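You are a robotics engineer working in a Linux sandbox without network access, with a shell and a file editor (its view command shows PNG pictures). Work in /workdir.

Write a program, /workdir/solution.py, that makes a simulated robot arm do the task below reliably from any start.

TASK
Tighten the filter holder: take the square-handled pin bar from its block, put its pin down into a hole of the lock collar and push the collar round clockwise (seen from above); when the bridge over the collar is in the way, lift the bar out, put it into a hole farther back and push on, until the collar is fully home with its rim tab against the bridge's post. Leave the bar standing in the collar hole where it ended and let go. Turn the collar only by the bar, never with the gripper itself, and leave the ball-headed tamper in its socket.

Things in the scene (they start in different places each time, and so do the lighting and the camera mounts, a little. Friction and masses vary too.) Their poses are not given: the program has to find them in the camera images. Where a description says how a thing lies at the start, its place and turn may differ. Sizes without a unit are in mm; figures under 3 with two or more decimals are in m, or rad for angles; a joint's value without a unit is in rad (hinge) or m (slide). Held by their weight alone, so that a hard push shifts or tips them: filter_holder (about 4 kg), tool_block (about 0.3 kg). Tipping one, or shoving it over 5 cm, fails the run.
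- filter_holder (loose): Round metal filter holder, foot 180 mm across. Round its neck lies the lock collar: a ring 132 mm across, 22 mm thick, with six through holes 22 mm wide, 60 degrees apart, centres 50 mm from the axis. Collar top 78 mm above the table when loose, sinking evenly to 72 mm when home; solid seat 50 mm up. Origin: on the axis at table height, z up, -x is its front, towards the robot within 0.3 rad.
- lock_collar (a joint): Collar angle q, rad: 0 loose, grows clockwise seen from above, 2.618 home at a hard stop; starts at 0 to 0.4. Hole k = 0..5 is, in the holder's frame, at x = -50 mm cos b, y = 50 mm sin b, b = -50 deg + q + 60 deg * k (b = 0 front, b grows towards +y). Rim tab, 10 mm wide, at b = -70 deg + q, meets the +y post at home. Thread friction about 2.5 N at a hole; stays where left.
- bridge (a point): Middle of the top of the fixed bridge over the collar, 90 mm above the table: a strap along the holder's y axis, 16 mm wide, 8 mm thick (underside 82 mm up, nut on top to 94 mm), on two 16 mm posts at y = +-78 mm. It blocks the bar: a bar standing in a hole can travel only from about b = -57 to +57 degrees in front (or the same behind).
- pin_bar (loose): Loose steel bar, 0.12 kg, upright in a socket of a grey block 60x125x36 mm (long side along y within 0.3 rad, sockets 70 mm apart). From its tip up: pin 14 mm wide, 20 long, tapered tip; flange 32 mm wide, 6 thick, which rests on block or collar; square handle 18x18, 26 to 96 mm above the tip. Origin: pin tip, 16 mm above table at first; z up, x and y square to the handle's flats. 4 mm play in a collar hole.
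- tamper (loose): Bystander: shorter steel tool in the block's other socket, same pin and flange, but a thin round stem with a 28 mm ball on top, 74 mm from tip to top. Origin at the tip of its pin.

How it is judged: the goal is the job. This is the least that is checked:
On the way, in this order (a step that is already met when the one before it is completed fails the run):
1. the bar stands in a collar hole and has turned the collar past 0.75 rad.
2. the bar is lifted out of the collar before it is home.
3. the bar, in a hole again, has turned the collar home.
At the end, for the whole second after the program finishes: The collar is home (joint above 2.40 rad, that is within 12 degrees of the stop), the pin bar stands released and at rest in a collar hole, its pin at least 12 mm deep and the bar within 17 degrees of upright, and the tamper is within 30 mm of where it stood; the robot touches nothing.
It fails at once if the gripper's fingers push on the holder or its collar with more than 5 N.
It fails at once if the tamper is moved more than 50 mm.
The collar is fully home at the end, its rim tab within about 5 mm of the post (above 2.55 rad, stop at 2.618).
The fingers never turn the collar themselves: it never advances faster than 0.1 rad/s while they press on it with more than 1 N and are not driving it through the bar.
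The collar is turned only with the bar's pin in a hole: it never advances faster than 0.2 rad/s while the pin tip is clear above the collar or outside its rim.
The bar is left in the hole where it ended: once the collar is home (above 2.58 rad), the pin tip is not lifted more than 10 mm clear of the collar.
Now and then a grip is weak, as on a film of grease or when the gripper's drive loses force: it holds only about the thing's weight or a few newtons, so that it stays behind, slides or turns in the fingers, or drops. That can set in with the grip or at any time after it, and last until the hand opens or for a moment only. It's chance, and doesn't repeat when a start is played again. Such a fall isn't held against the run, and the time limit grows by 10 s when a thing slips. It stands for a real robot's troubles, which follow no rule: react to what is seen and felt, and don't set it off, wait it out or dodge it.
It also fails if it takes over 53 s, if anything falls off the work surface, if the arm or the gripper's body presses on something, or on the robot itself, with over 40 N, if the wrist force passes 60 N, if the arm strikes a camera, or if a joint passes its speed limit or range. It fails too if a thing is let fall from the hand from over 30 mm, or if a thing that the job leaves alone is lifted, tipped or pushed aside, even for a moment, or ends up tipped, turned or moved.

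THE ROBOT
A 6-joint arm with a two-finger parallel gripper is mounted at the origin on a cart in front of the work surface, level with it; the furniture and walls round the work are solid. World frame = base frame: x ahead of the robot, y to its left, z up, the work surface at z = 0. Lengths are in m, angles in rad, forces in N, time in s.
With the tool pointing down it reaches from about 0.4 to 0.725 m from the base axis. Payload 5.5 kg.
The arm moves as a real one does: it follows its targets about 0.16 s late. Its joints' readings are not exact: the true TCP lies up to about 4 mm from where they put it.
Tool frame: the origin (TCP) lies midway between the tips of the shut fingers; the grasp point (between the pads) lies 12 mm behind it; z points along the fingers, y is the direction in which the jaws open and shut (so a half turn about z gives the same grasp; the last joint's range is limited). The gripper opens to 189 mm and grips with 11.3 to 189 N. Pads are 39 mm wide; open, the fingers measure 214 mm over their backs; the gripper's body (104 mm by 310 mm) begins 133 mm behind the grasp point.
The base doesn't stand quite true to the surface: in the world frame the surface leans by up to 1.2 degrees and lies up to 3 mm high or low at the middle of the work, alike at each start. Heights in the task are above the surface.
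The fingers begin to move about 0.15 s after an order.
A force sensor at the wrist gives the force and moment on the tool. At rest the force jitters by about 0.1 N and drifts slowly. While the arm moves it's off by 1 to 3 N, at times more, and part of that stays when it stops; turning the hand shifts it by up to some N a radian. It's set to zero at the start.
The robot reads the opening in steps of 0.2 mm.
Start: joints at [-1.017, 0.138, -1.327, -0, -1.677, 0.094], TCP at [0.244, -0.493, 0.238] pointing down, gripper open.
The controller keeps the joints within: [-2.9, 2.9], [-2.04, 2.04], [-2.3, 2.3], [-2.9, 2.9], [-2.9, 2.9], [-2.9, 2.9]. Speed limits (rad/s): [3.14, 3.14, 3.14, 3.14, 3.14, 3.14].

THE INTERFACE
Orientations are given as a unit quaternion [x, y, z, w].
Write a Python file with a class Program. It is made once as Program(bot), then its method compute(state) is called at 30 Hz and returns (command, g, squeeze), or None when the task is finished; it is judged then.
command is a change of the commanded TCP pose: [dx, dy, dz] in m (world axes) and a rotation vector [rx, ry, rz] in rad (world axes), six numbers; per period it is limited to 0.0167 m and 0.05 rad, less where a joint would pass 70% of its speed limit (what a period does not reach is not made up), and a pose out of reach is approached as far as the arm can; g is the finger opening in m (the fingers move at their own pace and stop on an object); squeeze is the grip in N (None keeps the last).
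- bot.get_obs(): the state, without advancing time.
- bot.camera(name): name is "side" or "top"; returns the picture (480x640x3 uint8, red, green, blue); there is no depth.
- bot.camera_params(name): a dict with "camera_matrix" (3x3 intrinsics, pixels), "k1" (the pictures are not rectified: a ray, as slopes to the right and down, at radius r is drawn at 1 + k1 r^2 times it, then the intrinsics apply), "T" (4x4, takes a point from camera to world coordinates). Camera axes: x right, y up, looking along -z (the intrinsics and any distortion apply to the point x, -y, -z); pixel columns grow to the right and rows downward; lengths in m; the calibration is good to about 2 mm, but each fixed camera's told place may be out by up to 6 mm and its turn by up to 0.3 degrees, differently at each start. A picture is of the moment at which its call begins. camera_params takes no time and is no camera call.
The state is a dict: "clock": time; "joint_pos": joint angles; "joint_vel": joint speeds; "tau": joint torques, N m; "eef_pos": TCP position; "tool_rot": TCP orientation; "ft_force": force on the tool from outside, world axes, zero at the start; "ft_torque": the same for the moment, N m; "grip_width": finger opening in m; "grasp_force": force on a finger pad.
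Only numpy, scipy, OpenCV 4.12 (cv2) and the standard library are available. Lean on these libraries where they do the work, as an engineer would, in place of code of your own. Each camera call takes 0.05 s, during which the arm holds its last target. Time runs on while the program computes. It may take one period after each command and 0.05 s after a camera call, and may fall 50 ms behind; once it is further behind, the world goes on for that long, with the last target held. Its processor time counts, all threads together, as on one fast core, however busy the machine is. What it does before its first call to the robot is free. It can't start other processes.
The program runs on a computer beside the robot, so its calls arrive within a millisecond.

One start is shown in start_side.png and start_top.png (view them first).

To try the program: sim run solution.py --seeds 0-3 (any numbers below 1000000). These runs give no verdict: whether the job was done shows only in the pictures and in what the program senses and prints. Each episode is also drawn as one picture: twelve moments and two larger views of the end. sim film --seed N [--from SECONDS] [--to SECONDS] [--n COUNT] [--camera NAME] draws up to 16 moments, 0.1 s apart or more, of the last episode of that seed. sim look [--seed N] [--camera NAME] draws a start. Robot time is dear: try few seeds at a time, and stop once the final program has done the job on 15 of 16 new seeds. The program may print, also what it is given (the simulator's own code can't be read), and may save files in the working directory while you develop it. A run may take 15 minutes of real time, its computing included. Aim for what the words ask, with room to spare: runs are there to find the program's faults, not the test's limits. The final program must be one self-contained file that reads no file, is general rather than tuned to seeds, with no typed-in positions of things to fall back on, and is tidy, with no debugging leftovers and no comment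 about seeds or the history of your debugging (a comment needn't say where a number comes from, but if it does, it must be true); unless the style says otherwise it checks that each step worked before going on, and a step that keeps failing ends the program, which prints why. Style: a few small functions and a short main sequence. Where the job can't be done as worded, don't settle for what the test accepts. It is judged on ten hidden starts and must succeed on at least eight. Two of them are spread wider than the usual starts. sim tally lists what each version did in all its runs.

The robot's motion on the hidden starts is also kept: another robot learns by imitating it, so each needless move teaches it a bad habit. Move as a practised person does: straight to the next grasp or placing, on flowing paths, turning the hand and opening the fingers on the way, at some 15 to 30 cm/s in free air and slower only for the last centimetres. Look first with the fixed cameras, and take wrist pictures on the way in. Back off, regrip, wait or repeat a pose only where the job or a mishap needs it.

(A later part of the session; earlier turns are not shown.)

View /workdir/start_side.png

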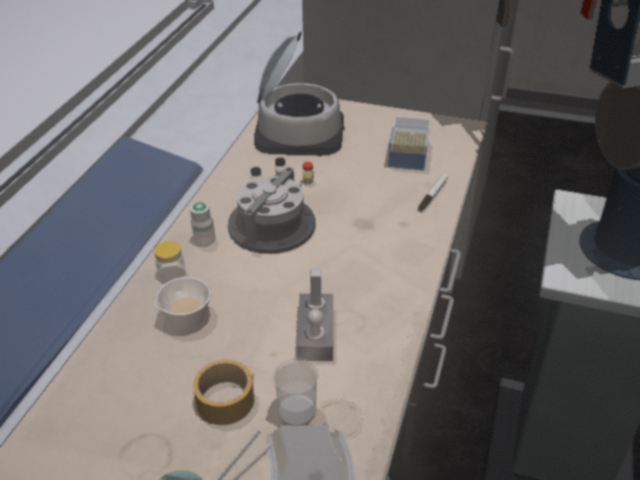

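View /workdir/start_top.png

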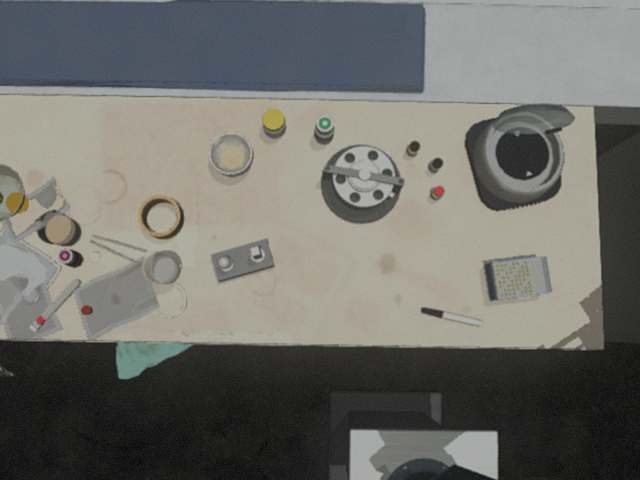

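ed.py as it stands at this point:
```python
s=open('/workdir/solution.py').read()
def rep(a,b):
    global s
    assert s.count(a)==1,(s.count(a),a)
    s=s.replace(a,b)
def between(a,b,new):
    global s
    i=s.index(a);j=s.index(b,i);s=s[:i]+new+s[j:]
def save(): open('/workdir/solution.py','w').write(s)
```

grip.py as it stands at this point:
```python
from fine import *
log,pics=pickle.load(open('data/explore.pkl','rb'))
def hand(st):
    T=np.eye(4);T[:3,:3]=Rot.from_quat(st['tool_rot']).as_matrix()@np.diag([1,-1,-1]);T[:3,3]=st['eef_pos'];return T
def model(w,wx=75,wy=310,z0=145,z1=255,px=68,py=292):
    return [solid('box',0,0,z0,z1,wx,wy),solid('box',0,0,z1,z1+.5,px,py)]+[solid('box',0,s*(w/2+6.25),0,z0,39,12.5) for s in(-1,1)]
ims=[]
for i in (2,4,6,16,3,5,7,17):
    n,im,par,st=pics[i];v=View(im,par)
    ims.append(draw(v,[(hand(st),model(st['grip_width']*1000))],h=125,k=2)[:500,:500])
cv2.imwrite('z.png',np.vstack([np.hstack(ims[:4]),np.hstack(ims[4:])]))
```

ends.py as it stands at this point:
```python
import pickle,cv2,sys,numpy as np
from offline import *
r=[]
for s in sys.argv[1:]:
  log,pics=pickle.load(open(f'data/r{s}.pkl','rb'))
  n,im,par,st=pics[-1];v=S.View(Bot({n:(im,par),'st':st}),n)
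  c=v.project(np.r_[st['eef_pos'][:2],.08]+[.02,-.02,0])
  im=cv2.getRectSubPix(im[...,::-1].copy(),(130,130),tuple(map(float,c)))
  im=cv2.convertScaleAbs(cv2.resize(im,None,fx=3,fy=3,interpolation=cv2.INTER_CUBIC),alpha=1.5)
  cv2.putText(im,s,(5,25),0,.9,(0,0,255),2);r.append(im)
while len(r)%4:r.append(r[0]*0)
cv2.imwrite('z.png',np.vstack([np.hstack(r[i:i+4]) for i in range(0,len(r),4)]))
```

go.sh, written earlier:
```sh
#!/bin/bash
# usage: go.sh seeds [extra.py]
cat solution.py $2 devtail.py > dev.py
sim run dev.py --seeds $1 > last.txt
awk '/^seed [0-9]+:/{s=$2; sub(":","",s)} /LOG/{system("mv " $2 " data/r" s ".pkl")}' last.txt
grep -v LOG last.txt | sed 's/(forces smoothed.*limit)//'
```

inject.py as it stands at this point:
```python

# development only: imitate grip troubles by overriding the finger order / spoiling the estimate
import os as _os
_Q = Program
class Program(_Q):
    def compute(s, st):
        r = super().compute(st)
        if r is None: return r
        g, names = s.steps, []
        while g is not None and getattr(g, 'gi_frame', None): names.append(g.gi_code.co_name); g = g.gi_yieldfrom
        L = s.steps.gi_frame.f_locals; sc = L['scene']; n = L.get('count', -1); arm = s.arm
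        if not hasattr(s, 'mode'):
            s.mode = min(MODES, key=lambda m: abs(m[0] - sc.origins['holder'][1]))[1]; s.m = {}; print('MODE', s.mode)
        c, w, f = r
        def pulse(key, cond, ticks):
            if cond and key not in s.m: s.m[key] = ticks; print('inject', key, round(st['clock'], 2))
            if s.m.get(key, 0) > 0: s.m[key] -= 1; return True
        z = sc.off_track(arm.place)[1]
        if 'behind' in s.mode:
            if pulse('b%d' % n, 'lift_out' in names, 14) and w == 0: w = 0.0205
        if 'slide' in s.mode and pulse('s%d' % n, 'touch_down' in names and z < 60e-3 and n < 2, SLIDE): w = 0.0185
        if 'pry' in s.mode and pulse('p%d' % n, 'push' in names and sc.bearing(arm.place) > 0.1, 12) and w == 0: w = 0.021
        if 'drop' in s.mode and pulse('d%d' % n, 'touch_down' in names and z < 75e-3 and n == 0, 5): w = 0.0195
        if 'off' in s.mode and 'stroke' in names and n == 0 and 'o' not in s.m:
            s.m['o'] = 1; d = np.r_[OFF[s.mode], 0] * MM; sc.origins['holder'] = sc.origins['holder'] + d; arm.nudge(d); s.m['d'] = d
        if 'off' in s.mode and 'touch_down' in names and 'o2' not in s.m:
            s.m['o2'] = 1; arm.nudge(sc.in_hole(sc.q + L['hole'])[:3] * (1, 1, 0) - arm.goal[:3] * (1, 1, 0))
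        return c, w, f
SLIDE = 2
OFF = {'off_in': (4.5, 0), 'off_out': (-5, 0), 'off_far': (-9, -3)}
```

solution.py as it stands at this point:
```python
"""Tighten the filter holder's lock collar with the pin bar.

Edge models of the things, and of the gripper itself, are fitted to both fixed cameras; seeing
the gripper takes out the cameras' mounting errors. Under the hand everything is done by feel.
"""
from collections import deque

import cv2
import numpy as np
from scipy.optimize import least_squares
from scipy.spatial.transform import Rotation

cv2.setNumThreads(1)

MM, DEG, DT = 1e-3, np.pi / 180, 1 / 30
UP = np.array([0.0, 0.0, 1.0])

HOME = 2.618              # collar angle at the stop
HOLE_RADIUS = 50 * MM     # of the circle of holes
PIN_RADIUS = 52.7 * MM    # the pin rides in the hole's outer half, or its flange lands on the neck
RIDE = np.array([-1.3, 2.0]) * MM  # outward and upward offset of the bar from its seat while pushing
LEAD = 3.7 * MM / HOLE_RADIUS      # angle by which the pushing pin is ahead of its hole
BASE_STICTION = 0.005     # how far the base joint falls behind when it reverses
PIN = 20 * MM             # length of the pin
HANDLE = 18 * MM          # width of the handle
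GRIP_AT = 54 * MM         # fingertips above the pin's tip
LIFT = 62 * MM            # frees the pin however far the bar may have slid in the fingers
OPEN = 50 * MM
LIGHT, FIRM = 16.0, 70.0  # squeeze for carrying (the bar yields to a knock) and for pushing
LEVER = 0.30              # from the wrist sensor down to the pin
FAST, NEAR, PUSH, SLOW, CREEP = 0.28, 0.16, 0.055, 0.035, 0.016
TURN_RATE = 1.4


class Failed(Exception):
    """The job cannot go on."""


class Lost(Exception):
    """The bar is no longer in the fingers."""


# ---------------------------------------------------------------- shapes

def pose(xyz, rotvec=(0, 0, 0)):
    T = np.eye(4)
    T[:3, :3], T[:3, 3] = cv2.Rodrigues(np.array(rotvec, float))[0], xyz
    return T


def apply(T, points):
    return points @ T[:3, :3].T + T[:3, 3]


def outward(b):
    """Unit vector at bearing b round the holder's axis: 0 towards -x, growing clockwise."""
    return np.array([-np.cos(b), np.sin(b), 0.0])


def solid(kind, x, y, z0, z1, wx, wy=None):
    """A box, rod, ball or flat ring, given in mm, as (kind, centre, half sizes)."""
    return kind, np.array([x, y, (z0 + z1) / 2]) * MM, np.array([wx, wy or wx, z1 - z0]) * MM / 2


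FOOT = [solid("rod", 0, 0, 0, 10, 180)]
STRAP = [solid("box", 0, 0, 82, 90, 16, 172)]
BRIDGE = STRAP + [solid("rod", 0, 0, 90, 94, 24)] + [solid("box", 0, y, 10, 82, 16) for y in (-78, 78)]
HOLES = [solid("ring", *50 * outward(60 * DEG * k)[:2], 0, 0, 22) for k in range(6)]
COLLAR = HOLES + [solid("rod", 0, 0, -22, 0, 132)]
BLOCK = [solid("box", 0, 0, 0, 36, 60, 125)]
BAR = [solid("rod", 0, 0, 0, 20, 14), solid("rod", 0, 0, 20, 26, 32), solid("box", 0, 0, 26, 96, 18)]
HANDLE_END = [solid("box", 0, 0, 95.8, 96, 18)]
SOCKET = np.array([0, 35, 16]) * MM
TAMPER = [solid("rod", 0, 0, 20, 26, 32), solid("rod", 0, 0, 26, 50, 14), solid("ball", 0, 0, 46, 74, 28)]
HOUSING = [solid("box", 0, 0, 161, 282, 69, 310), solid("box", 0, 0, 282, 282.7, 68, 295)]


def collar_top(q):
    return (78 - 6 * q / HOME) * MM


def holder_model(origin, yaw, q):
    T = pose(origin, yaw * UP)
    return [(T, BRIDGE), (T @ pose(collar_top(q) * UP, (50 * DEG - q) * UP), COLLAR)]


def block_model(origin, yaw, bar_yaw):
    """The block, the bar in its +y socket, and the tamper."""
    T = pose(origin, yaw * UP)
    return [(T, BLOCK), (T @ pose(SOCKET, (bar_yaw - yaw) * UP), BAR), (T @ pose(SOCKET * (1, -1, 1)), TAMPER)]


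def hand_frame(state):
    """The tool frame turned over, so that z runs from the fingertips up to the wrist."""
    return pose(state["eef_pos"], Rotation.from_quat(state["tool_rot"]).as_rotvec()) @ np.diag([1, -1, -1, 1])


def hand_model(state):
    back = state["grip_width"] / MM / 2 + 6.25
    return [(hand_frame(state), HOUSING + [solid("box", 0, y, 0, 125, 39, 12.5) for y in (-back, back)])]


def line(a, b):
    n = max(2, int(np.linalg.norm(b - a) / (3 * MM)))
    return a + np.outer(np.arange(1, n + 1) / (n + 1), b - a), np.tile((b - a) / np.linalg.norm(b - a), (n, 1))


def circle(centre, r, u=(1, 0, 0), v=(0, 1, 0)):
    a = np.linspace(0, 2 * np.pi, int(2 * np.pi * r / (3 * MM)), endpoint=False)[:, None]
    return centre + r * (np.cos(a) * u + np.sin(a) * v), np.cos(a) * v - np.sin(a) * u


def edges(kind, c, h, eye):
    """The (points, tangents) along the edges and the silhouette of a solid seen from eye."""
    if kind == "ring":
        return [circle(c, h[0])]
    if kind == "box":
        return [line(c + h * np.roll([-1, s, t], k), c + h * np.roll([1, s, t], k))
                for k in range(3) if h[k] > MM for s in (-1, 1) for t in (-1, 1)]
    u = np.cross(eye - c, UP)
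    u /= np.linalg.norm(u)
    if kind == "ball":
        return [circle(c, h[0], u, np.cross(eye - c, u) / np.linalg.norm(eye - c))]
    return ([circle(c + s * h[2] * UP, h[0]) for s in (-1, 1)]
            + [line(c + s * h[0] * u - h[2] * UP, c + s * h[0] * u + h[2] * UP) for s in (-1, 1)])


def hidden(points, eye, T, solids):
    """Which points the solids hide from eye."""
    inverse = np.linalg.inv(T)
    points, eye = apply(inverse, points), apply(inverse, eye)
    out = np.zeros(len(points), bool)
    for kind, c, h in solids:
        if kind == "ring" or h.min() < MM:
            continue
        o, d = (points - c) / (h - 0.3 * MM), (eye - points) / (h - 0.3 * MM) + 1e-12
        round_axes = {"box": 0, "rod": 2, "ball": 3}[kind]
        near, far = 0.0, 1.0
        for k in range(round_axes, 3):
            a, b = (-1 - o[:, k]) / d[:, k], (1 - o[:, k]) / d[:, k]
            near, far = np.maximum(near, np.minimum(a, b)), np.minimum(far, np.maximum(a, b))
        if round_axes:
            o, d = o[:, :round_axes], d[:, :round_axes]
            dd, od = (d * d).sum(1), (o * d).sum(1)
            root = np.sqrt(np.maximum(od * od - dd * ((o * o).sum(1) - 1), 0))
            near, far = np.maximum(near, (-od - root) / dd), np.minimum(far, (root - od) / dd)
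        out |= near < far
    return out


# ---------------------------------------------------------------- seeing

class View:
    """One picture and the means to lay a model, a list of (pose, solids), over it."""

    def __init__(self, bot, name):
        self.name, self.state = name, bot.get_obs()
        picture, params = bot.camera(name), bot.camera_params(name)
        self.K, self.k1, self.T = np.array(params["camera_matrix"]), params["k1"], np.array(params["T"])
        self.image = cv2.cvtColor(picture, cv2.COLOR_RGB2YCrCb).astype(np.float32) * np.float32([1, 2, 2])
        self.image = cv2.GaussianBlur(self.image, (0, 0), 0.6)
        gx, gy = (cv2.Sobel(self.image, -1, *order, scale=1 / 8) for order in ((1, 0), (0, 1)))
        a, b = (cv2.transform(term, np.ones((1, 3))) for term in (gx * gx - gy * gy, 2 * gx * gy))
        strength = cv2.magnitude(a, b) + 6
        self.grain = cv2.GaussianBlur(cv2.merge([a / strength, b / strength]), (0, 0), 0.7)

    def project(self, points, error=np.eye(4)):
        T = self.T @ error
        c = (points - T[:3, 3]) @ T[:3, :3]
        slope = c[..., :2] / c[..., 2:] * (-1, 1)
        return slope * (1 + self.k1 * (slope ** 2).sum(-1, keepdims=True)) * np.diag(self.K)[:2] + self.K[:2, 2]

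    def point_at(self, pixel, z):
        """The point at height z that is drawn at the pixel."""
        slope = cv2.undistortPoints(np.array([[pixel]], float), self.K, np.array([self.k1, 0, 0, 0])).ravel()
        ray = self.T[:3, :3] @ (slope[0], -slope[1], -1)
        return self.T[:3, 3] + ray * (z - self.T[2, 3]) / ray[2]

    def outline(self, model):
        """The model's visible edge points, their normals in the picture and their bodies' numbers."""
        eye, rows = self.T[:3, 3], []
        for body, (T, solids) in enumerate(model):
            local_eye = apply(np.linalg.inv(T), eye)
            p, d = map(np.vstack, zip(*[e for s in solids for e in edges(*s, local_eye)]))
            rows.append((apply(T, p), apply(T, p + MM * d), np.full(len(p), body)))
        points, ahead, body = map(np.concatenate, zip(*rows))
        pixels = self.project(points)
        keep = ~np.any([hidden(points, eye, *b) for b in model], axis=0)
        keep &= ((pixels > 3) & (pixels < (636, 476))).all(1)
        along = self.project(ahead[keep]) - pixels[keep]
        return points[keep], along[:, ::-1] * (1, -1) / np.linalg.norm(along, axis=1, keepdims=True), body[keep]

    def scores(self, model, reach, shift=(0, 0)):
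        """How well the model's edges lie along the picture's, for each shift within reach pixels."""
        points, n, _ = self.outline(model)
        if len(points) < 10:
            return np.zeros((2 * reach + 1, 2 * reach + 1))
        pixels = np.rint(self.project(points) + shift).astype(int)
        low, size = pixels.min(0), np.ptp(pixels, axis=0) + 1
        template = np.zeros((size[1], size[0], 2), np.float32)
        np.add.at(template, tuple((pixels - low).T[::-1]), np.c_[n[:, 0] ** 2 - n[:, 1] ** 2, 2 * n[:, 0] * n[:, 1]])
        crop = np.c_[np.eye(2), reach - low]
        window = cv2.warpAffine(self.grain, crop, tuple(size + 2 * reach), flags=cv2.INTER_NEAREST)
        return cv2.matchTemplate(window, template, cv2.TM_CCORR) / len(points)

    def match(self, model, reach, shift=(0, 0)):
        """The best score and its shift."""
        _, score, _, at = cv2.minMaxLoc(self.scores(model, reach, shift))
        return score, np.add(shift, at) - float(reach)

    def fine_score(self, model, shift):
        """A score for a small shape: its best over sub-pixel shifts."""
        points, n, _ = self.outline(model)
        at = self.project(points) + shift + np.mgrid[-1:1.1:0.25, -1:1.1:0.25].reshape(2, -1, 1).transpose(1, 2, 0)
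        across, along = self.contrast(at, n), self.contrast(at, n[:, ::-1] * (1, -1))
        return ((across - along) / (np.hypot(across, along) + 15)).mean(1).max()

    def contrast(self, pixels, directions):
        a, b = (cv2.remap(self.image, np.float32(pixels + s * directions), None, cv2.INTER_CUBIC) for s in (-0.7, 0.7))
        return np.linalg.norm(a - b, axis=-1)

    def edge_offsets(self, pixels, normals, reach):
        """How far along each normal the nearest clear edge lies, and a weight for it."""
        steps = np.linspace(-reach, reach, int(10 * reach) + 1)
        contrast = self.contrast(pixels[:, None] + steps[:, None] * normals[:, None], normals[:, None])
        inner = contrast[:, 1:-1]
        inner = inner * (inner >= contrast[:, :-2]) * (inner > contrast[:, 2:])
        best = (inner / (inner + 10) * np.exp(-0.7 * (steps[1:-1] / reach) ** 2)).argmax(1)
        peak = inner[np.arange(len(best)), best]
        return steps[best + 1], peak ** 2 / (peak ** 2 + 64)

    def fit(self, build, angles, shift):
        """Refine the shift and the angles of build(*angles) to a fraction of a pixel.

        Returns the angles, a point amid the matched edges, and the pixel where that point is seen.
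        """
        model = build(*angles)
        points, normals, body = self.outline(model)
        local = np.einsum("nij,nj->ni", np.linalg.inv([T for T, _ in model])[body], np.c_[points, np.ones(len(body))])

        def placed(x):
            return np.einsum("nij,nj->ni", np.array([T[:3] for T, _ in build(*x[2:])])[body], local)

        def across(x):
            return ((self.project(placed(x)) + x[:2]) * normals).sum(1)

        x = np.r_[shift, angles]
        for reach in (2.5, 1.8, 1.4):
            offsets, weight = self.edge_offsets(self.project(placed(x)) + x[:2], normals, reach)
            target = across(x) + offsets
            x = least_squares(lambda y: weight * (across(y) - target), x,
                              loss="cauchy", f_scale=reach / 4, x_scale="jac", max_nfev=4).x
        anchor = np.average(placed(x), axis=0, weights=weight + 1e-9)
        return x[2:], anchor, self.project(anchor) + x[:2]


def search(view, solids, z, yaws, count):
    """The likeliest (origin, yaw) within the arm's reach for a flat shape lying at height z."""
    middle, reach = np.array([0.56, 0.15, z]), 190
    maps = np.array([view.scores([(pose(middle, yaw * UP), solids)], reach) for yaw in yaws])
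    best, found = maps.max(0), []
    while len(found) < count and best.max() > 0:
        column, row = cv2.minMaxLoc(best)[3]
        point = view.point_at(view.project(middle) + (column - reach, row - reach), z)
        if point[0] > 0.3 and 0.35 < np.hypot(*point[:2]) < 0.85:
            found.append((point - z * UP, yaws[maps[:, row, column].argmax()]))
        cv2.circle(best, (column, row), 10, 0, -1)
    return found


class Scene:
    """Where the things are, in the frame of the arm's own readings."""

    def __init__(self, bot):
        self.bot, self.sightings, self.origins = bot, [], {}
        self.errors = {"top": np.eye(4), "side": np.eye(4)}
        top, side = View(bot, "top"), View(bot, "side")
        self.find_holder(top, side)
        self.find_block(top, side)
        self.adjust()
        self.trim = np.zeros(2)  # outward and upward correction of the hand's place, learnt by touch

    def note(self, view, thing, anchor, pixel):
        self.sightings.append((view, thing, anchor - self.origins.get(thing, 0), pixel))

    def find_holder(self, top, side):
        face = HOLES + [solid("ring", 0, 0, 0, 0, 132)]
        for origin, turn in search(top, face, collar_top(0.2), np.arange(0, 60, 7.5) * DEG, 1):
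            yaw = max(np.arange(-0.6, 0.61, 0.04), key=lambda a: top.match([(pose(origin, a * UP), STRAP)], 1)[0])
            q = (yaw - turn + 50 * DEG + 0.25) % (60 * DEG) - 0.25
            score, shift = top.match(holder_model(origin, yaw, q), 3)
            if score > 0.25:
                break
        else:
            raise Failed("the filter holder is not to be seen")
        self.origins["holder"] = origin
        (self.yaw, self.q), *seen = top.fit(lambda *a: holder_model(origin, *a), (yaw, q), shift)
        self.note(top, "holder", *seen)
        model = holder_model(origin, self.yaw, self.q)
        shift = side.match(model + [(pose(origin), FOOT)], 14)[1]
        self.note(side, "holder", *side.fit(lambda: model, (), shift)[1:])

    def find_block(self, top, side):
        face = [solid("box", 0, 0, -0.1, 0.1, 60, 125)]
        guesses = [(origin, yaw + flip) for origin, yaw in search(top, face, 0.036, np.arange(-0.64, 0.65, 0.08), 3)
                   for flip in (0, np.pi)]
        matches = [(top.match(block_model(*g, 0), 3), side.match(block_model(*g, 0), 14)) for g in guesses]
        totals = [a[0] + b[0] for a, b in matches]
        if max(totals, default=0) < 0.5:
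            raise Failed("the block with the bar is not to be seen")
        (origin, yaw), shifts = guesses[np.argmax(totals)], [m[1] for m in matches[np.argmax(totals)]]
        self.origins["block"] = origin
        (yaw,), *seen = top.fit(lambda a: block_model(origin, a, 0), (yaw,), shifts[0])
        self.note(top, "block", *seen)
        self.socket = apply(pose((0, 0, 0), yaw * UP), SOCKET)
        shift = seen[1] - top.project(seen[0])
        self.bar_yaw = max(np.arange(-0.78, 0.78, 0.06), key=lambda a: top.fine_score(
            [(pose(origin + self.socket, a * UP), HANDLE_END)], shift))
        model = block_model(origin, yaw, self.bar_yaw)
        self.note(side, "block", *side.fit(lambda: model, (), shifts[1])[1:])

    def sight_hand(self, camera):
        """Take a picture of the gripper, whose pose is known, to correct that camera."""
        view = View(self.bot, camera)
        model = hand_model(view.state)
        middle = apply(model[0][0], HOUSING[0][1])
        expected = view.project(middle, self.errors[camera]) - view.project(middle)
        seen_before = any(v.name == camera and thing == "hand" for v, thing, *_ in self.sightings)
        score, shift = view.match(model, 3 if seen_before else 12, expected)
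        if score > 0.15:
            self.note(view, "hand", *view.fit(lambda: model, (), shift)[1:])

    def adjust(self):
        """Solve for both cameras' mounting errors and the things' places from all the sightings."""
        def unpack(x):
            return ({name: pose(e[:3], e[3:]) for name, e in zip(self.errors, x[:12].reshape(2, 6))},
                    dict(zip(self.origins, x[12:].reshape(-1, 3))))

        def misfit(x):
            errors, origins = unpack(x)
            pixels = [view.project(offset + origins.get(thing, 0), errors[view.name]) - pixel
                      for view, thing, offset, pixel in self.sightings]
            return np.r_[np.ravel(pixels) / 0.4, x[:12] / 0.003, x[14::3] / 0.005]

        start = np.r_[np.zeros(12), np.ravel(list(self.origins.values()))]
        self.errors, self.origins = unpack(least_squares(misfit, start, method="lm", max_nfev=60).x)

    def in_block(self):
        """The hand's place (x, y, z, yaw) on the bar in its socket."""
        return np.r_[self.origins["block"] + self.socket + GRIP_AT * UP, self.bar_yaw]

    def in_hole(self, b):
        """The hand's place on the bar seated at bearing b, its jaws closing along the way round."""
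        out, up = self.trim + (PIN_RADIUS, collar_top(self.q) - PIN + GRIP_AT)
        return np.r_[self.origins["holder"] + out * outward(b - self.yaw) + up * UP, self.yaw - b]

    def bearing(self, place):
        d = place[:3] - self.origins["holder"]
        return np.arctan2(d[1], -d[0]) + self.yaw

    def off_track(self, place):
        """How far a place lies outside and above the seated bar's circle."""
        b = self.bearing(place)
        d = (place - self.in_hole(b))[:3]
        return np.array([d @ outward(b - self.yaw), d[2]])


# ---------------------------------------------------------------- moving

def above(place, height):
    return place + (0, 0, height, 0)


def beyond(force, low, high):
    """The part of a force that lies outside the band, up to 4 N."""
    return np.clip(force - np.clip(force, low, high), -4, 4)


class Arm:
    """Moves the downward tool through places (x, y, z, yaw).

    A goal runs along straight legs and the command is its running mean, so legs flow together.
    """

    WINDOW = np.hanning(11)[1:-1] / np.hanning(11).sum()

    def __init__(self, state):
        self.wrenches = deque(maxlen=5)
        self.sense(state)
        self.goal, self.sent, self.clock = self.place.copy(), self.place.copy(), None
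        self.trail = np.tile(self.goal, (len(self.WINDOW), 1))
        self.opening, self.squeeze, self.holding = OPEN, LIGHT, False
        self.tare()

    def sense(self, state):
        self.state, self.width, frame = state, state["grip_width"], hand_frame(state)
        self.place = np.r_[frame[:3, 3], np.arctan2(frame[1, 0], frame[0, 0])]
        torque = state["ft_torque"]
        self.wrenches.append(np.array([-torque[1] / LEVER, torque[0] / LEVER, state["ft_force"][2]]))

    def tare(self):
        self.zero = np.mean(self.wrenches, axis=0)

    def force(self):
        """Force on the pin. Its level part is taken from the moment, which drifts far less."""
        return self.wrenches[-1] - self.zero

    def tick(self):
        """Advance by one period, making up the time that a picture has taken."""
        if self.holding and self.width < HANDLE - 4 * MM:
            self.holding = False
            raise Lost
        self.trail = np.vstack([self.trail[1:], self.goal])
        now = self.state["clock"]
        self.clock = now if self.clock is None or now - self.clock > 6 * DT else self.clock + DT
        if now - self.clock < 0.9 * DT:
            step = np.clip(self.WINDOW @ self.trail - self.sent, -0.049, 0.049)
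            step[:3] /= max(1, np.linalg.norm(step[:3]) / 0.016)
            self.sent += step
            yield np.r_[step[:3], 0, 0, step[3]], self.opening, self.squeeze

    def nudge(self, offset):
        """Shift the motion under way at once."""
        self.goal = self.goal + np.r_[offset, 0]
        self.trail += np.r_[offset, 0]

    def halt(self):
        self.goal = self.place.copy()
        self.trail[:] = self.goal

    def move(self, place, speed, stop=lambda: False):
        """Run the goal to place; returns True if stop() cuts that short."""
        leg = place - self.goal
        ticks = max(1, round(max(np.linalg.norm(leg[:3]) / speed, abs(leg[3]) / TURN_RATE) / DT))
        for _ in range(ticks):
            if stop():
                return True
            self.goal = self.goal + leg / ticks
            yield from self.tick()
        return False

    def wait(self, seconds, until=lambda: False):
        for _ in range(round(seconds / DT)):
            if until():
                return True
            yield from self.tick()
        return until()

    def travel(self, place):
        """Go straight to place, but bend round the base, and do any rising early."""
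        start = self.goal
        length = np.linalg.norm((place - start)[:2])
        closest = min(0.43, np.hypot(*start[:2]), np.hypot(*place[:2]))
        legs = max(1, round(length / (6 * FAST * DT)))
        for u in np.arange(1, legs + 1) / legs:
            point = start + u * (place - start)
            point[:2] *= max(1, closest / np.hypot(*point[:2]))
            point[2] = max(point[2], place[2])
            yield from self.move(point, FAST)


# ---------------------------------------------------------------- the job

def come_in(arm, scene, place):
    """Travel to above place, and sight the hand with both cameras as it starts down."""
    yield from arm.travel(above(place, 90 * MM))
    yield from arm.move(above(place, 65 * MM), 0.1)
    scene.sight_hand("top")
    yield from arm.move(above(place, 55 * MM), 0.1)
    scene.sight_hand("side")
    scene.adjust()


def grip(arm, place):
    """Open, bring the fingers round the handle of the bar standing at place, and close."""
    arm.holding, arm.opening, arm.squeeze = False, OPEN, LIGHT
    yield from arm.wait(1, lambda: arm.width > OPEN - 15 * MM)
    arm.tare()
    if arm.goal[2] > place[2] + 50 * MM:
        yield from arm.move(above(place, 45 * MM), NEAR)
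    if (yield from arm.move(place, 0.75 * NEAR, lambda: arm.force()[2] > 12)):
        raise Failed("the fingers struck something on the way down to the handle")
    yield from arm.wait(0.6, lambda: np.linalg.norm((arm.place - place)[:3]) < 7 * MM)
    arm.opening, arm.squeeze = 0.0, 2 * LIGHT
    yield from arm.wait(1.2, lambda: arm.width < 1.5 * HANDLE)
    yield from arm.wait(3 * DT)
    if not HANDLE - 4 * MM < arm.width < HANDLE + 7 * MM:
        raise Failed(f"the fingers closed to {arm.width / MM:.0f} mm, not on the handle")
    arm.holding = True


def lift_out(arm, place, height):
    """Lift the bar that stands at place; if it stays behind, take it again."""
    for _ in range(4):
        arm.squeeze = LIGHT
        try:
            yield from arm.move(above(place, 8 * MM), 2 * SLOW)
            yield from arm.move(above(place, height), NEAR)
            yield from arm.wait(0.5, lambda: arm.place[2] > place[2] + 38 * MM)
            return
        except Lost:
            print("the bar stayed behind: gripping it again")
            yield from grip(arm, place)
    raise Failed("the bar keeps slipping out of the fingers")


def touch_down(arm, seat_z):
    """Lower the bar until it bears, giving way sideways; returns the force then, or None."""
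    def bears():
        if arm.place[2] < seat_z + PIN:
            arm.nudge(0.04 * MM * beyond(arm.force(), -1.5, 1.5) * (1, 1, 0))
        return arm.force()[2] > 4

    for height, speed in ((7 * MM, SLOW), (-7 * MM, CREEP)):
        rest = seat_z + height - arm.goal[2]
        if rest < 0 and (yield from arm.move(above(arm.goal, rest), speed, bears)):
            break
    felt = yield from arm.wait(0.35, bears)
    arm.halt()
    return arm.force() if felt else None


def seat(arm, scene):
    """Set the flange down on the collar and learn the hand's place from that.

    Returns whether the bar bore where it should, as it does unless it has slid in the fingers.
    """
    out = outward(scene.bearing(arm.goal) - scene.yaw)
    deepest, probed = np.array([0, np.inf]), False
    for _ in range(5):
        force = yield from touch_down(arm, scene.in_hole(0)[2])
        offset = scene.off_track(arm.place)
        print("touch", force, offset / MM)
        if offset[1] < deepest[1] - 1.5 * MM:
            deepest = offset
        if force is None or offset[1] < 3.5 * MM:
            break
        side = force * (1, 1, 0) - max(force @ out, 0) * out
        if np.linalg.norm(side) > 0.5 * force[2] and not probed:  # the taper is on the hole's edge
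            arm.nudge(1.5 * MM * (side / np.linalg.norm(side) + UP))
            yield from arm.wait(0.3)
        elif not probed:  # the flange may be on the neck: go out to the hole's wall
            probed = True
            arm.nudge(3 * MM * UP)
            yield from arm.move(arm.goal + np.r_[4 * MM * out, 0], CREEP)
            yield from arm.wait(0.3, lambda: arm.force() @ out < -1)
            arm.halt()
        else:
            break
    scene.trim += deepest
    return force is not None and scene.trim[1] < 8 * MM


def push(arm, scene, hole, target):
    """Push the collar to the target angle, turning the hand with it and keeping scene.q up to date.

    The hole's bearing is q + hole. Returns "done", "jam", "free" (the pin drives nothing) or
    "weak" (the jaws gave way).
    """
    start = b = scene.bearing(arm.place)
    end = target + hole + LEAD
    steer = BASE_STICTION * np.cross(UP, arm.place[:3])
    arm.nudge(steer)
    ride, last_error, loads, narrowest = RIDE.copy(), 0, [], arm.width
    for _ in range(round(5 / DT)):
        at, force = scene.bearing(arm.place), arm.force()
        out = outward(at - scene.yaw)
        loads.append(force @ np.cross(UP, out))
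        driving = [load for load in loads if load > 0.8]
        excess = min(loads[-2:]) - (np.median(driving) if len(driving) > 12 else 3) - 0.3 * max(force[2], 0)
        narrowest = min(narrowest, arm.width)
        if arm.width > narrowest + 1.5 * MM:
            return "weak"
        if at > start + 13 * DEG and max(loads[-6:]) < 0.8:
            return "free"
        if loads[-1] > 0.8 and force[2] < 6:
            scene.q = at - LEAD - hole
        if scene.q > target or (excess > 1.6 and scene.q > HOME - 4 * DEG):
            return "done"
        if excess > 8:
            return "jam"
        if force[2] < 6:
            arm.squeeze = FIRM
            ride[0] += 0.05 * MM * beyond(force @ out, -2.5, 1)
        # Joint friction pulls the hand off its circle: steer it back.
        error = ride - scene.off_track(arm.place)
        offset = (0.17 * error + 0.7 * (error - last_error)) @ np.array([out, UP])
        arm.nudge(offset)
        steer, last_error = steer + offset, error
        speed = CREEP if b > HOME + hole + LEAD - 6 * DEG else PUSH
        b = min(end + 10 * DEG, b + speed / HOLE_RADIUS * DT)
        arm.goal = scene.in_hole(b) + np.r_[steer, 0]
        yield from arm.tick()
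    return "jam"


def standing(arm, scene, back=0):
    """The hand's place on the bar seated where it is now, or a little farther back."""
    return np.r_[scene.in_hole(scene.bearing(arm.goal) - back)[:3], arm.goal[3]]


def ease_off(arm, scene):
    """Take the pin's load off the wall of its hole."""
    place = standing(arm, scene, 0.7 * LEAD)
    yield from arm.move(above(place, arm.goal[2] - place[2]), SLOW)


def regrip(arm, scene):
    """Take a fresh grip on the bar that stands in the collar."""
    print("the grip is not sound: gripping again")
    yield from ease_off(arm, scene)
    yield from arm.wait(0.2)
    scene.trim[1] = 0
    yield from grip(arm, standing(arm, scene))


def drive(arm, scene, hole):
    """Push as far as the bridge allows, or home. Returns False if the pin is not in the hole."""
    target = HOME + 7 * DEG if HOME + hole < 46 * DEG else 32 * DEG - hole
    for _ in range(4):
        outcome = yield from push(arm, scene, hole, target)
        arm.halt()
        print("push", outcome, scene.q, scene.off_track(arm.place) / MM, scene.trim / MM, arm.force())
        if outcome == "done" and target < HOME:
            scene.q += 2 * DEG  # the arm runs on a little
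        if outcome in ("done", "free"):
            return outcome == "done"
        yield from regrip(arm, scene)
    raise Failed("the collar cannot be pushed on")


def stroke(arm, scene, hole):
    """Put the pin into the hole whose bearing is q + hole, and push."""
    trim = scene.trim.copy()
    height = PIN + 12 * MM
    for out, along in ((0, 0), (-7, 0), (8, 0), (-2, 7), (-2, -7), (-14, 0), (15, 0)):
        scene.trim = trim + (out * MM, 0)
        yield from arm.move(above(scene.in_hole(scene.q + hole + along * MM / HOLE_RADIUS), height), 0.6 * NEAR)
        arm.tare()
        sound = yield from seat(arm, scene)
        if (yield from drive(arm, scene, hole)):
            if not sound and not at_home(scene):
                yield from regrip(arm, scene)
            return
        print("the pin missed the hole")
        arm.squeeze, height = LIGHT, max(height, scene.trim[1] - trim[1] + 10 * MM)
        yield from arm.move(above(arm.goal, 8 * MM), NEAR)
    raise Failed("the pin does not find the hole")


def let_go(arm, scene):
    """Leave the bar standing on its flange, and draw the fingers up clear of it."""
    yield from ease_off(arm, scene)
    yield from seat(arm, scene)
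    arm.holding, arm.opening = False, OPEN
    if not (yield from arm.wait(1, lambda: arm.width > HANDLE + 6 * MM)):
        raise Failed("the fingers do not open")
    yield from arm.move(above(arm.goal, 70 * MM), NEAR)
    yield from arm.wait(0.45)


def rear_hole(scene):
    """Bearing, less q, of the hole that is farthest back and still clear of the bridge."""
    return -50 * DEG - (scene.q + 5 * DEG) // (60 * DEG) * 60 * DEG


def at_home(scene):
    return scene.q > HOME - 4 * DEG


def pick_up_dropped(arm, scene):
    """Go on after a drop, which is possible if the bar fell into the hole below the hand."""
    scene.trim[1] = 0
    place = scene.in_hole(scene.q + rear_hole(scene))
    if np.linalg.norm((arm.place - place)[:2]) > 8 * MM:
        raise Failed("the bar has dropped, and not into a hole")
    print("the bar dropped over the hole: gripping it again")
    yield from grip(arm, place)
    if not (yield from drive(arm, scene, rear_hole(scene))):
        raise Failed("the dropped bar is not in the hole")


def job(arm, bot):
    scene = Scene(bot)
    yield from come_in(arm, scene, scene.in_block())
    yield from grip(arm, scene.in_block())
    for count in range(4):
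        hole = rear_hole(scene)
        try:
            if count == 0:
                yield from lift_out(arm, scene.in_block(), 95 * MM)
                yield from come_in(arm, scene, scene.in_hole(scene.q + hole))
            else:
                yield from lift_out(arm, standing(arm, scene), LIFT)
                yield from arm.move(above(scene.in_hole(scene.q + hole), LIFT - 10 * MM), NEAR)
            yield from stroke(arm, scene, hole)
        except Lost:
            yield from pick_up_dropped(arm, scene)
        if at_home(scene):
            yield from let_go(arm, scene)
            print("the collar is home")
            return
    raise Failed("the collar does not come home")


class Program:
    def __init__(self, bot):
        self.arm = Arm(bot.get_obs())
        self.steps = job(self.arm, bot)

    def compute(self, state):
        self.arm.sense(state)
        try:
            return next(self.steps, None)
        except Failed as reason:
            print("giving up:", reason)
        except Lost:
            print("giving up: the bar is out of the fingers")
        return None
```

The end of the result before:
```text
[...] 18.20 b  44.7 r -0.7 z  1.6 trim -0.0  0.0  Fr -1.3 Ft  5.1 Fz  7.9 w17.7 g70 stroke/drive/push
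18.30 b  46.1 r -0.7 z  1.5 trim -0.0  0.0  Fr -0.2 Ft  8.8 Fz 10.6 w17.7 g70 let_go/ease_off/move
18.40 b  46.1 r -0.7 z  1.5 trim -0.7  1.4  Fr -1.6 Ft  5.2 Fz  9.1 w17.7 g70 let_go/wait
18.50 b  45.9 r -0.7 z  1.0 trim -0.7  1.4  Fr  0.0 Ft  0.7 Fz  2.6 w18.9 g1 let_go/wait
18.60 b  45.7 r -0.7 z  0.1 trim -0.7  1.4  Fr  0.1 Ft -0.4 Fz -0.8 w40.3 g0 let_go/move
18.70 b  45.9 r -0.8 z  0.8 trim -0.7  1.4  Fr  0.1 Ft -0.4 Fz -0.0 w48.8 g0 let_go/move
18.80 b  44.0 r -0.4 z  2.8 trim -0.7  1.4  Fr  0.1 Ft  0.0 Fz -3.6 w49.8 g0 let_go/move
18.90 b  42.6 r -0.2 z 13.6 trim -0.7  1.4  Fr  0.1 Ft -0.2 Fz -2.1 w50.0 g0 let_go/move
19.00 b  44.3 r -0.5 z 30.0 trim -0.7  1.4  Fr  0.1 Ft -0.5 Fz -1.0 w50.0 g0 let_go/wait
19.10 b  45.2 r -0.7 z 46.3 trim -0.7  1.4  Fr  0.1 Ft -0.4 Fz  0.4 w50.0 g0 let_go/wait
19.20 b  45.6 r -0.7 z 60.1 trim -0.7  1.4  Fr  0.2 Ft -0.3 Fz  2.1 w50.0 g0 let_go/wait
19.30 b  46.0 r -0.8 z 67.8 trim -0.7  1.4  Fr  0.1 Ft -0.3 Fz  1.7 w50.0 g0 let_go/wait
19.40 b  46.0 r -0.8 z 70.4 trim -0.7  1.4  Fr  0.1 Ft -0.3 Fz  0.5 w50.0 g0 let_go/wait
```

```bash
cd /workdir; python3 - <<'E'
import pickle,numpy as np
np.set_printoptions(precision=2,suppress=True,linewidth=170)
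log,_=pickle.load(open('data/r2.pkl','rb'))
for l in log:
    if 12.9<l['clock']<13.3 or (5.5<l['clock']<8 and abs(l['grasp_force']-16)>.3): print('%.2f'%l['clock'],l['grip_width'],l['grasp_force'],l['ft_force'],l['ft_torque'],l['joint_vel'],l['where'])
for s in range(11):
    log,_=pickle.load(open(f'data/r{s}.pkl','rb'))
    print(s,[(round(l['clock'],2),round(l['grasp_force'],1)) for l in log if l['sq']==16 and l['g']==0 and l['grasp_force']<15.3][:12])
E
```

```text
7.77 0.01785 14.147825092077255 [-0.77  0.89 -2.1 ] [-0.02  0.02  0.  ] [-0.01  0.   -0.2  -0.    0.21 -0.01] stroke/seat/touch_down/move
7.80 0.01802 11.3265261054039 [-0.6   0.72 -1.38] [-0.02  0.03  0.  ] [-0.   -0.   -0.19  0.    0.2  -0.01] stroke/seat/touch_down/move
7.83 0.01802 10.711446851491928 [-0.45 -0.14 -1.68] [-0.02  0.03  0.01] [-0.   -0.   -0.17  0.    0.18 -0.  ] stroke/seat/touch_down/move
12.93 0.01785 15.991118252277374 [-1.06 -0.45 -2.26] [-0.03  0.16 -0.02] [-0.   -0.04 -0.   -0.   -0.03 -0.53] move
12.97 0.01785 15.988651514053345 [-0.72  1.3  -2.06] [ 0.2   0.17 -0.03] [-0.01 -0.06 -0.   -0.   -0.02 -0.73] move
13.00 0.01785 15.985072553157806 [-0.37  0.63 -2.17] [ 0.1   0.1  -0.02] [-0.03 -0.07  0.   -0.    0.   -0.92] move
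13.03 0.01802 12.113530039787292 [ 0.68  1.39 -0.02] [ 0.15 -0.03 -0.02] [-0.05 -0.09 -0.01 -0.    0.01 -1.08] move
13.07 0.01802 10.691535472869873 [1.83 1.28 0.45] [ 0.14 -0.19 -0.01] [-0.06 -0.1  -0.06  0.   -0.   -1.2 ] move
13.10 0.01802 10.392142832279205 [1.29 1.26 0.27] [ 0.08 -0.07 -0.  ] [-0.07 -0.1  -0.1  -0.   -0.   -1.29] move
13.13 0.01785 15.828701555728912 [ 0.32  0.96 -0.46] [ 0.03  0.01 -0.01] [-0.08 -0.11 -0.12  0.   -0.   -1.35] move
13.17 0.01785 15.981768071651459 [ 0.73  0.54 -0.53] [ 0.02  0.02 -0.01] [-0.09 -0.11 -0.13 -0.    0.   -1.4 ] move
13.20 0.01785 15.979760885238647 [ 0.61  0.22 -1.27] [0.01 0.02 0.  ] [-0.09 -0.11 -0.13  0.   -0.   -1.43] move
13.23 0.01785 15.979014337062836 [ 0.52  0.64 -1.19] [-0.    0.02 -0.01] [-0.09 -0.11 -0.14 -0.    0.   -1.45] move
13.27 0.01785 15.979312062263489 [ 0.45  1.68 -1.26] [-0.01  0.04 -0.  ] [-0.09 -0.11 -0.14  0.    0.   -1.46] move
0 [(5.75, 0.3), (5.78, 0.0), (5.82, 0.0), (5.85, 0.0), (5.88, 0.0), (5.92, 0.0), (5.95, 0.0), (5.98, 0.0), (6.02, 0.0), (6.05, 0.0), (6.08, 0.0), (6.12, 0.0)]
1 [(7.35, 0.1), (7.38, 0.0), (7.42, 15.0), (12.85, 2.0), (12.88, 0.0), (12.92, 15.3)]
2 [(7.77, 14.1), (7.8, 11.3), (7.83, 10.7), (13.03, 12.1), (13.07, 10.7), (13.1, 10.4)]
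3 []
4 []
5 []
6 []
7 []
8 []
9 []
10 []
```

```bash
cd /workdir; python3 - <<'E'
from ed import *
rep('LIGHT, FIRM = 16.0, 70.0  # squeeze for carrying (the bar yields to a knock) and for pushing','LIGHT, FIRM = 26.0, 70.0  # squeeze for carrying and for pushing')
between('def grip(arm','def touch_down','''def grip(arm, place):
    """Open, bring the fingers round the handle of the bar standing at place, and close.

    Returns how far above place the fingers took hold.
    """
    arm.holding, arm.opening, arm.squeeze = False, OPEN, LIGHT
    yield from arm.wait(1, lambda: arm.width > OPEN - 15 * MM)
    if arm.goal[2] > place[2] + 50 * MM:
        yield from arm.move(above(place, 45 * MM), NEAR)
    arm.tare()
    if (yield from arm.move(place, 0.75 * NEAR, lambda: arm.force()[2] > 12)):
        raise Failed("the fingers struck something on the way down to the handle")
    yield from arm.wait(0.6, lambda: np.linalg.norm((arm.place - place)[:3]) < 5 * MM)
    arm.opening = 0.0
    yield from arm.wait(1.2, lambda: arm.width < 1.5 * HANDLE)
    arm.tare()
    arm.nudge((arm.place - arm.goal)[2] * UP)
    yield from arm.wait(3 * DT)
    if not HANDLE - 4 * MM < arm.width < HANDLE + 7 * MM:
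        raise Failed(f"the fingers closed to {arm.width / MM:.0f} mm, not on the handle")
    arm.holding = True
    return arm.place[2] - place[2]


def carry(arm, scene, place, hole):
    """Lift the bar from place, in the block or in the collar, and bring it over the hole."""
    in_block = np.linalg.norm(place[:2] - scene.in_block()[:2]) < 20 * MM
    arm.squeeze = LIGHT
    yield from arm.move(above(place, 8 * MM), 2 * SLOW)
    yield from arm.move(above(place, 95 * MM if in_block else LIFT), NEAR)
    yield from arm.wait(0.5, lambda: arm.place[2] > place[2] + 38 * MM)
    if in_block:
        yield from come_in(arm, scene, scene.in_hole(scene.q + hole))
    else:
        yield from arm.move(above(scene.in_hole(scene.q + hole), LIFT - 10 * MM), NEAR)


''')
rep('''            arm.nudge(3 * MM * UP)
            yield from arm.move(arm.goal + np.r_[4 * MM * out, 0], CREEP)
            yield from arm.wait(0.3, lambda: arm.force() @ out < -1)
''','''            arm.nudge(3 * MM * UP)
            yield from arm.wait(0.4, lambda: arm.force()[2] < 3)
            arm.nudge(3.5 * MM * out)
            yield from arm.wait(0.4, lambda: arm.force() @ out < -1.5 and arm.force()[2] < 2)
''')
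rep('return force is not None and scene.trim[1] < 8 * MM','return force is not None and deepest[1] < 7 * MM')
rep('steer = BASE_STICTION * np.cross(UP, arm.place[:3])','steer = BASE_STICTION * np.cross(UP, arm.place[:3]) + MM * UP')
rep('''        if loads[-1] > 0.8 and force[2] < 6:
            scene.q = at - LEAD - hole
        if scene.q > target or (excess > 1.6 and scene.q > HOME - 4 * DEG):
            return "done"
''','''        q = at - LEAD - hole
        done = q > target or (excess > 1.6 and q > HOME - 4 * DEG)
        if done or (loads[-1] > 0.8 and force[2] < 4):
            scene.q = q
        if done:
            return "done"
''')
rep('''    scene.trim[1] = 0
    yield from grip(arm, standing(arm, scene))
''','''    scene.trim[1] = 0
    scene.trim[1] = yield from grip(arm, standing(arm, scene))
''')
between('def pick_up_dropped','class Program','''def retake(arm, scene, place, hole):
    """Take the bar again after it has left the fingers on the way from place to the hole.

    Returns whether it was found in the hole, and not still at place.
    """
    arm.halt()
    moved_on = np.linalg.norm((arm.place - place)[:2]) > 15 * MM
    if moved_on:
        scene.trim[1] = 0
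        place = scene.in_hole(scene.q + hole)
        if np.linalg.norm((arm.place - place)[:2]) > 8 * MM:
            raise Failed("the bar dropped on the way and is no longer standing")
    print("the bar slipped out of the fingers: gripping it again")
    arm.opening = OPEN
    yield from arm.move(above(place, max(55 * MM, arm.place[2] - place[2])), SLOW)
    height = yield from grip(arm, place)
    if moved_on:
        scene.trim[1] = height
    return moved_on


def job(arm, bot):
    scene = Scene(bot)
    yield from come_in(arm, scene, scene.in_block())
    place = scene.in_block()
    scene.trim[1] = yield from grip(arm, place)
    for _ in range(7):
        hole = rear_hole(scene)
        try:
            yield from carry(arm, scene, place, hole)
            yield from stroke(arm, scene, hole)
        except Lost:
            if not (yield from retake(arm, scene, place, hole)):
                continue
            if not (yield from drive(arm, scene, hole)):
                raise Failed("the dropped bar is not in the hole") from None
        if at_home(scene):
            yield from let_go(arm, scene)
            print("the collar is home")
            return
        place = standing(arm, scene)
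    raise Failed("the bar keeps slipping, and the collar is not home")


''')
save()
s=open('inject.py').read()
s=s.replace("n = L.get('count', -1)","n = int(L['hole'] < -1.5) if 'hole' in L else -1").replace("'lift_out' in names, 14","'carry' in names, 16")
open('inject.py','w').write(s)
E
(cat inject.py; echo "MODES=[(.156,'behind'),(.092,'none'),(.206,'drop'),(.0,'off_far'),(.184,'off_out')]") > inj1.py; ./go.sh 0,2,5,6,7 inj1.py;python3 ends.py 0 2 5 6 7
```

View /workdir/z.png

```text
seed 0: ran (22.61 s, 0.61 s of it while the program computed)
  peaks : {'wrist_N': 15.84, 'joint_speed': 0.47}
  printed:
    MODE behind
    inject b0 5.64
    the bar slipped out of the fingers: gripping it again
    touch [-1.14 -0.03  4.12] [ 0.01 -0.85]
    push done 1.4406123533892694 [-1.65  1.91] [0.01 1.13] [-0.79 -4.25 -0.6 ]
    inject b1 13.07
    the bar slipped out of the fingers: gripping it again
    touch [-1.18  0.08  6.07] [-0.04 -0.23]
    push done 2.63386010894175 [-0.86  1.68] [-0.03  0.9 ] [-5.57 -5.23  0.38]
    touch [-2.55 -1.55  6.05] [-0.81  0.88]
    the collar is home
seed 2: ran (18.12 s, 0.58 s of it while the program computed)
  peaks : {'wrist_N': 14.86, 'joint_speed': 0.49}
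  printed:
    MODE none
    touch [-1.37 -0.23  7.99] [ 0.   -0.28]
    push done 1.462433840178532 [-1.81  1.94] [0.  0.7] [-1.31 -3.97 -0.85]
    touch [-1.06  0.06  6.09] [-0.01  0.2 ]
    push done 2.631205775333912 [-1.75  1.63] [-0.01  0.91] [-5.16 -6.14  0.18]
    touch [0.72 0.62 4.1 ] [-1.28  1.08]
    the collar is home
seed 5: ran (18.52 s, 0.52 s of it while the program computed)
  peaks : {'wrist_N': 14.46, 'joint_speed': 0.48}
  printed:
    MODE off_out
    touch [ 2.32 -0.52  4.13] [-1.3  -0.22]
    push done 1.4616236315407236 [-1.69  1.9 ] [-1.3   0.46] [-0.78 -3.71 -0.32]
    touch [ 0.73 -1.35  4.75] [-0.5   0.17]
    push done 2.6876113250610976 [-1.64  1.75] [-1.81  0.63] [-2.78 -7.29  0.23]
    touch [-0.88 -2.12  5.35] [-1.62  0.91]
    the collar is home
seed 6: ran (25.02 s, 0.62 s of it while the program computed)
  peaks : {'wrist_N': 19.15, 'joint_speed': 0.48}
  printed:
    MODE off_far
    touch [-1.97 -1.46  8.83] [-0.09 15.93]
    touch [-0.36  1.48  6.71] [ 2.4  16.19]
    push free 0.08095813596820013 [-2.67  2.88] [-0.09 16.74] [-0.27 -0.01 -1.54]
    the pin missed the hole
    touch [1.29 0.4  8.15] [-1.07 -2.53]
    push done 1.4579599907323382 [-2.58  2.03] [-8.07 -1.73] [-8.45  0.28  2.96]
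    touch [-2.26 -0.48  8.78] [-0.39 19.71]
    touch [-1.87 -0.41  7.49] [ 3.34 19.86]
    push free 1.4928665757722248 [-3.05  1.75] [-8.46 17.98] [ 0.19  0.13 -0.64]
    the pin missed the hole
    touch [-1.46 -1.22  7.37] [-2.08 20.2 ]
    touch [-1.27 -1.13  6.38] [0.54 0.78]
    push done 2.7420748150535634 [4.75 1.96] [-14.54  -0.95] [-6.33 -0.07  0.24]
    touch [-5.32  6.94  5.64] [4.75 1.29]
    the collar is home
seed 7: ran (18.39 s, 0.59 s of it while the program computed)
  peaks : {'wrist_N': 32.26, 'joint_speed': 0.48}
  printed:
    MODE drop
    inject d0 6.69
    touch [-1.88 -0.66 10.09] [-0.45 30.95]
    touch [2.2  1.09 6.17] [ 2.94 31.14]
    push done 1.4423893429673418 [-1.65  2.09] [-0.45 31.55] [-0.41 -6.77  3.23]
    the grip is not sound: gripping again
    touch [-3.7  -0.76  7.1 ] [ 0.29 -0.92]
    push done 2.599814943732883 [-1.78  1.56] [-0.16 -0.19] [-3.55 -8.25  0.48]
    touch [-1.27 -4.53  7.04] [-1.77  0.58]
    the collar is home
seed 0 drawn, picture: /workdir/pics/film_30_0.png
seed 2 drawn, picture: /workdir/pics/film_30_2.png
seed 5 drawn, picture: /workdir/pics/film_30_5.png
seed 6 drawn, picture: /workdir/pics/film_30_6.png
seed 7 drawn, picture: /workdir/pics/film_30_7.png
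5 run
```

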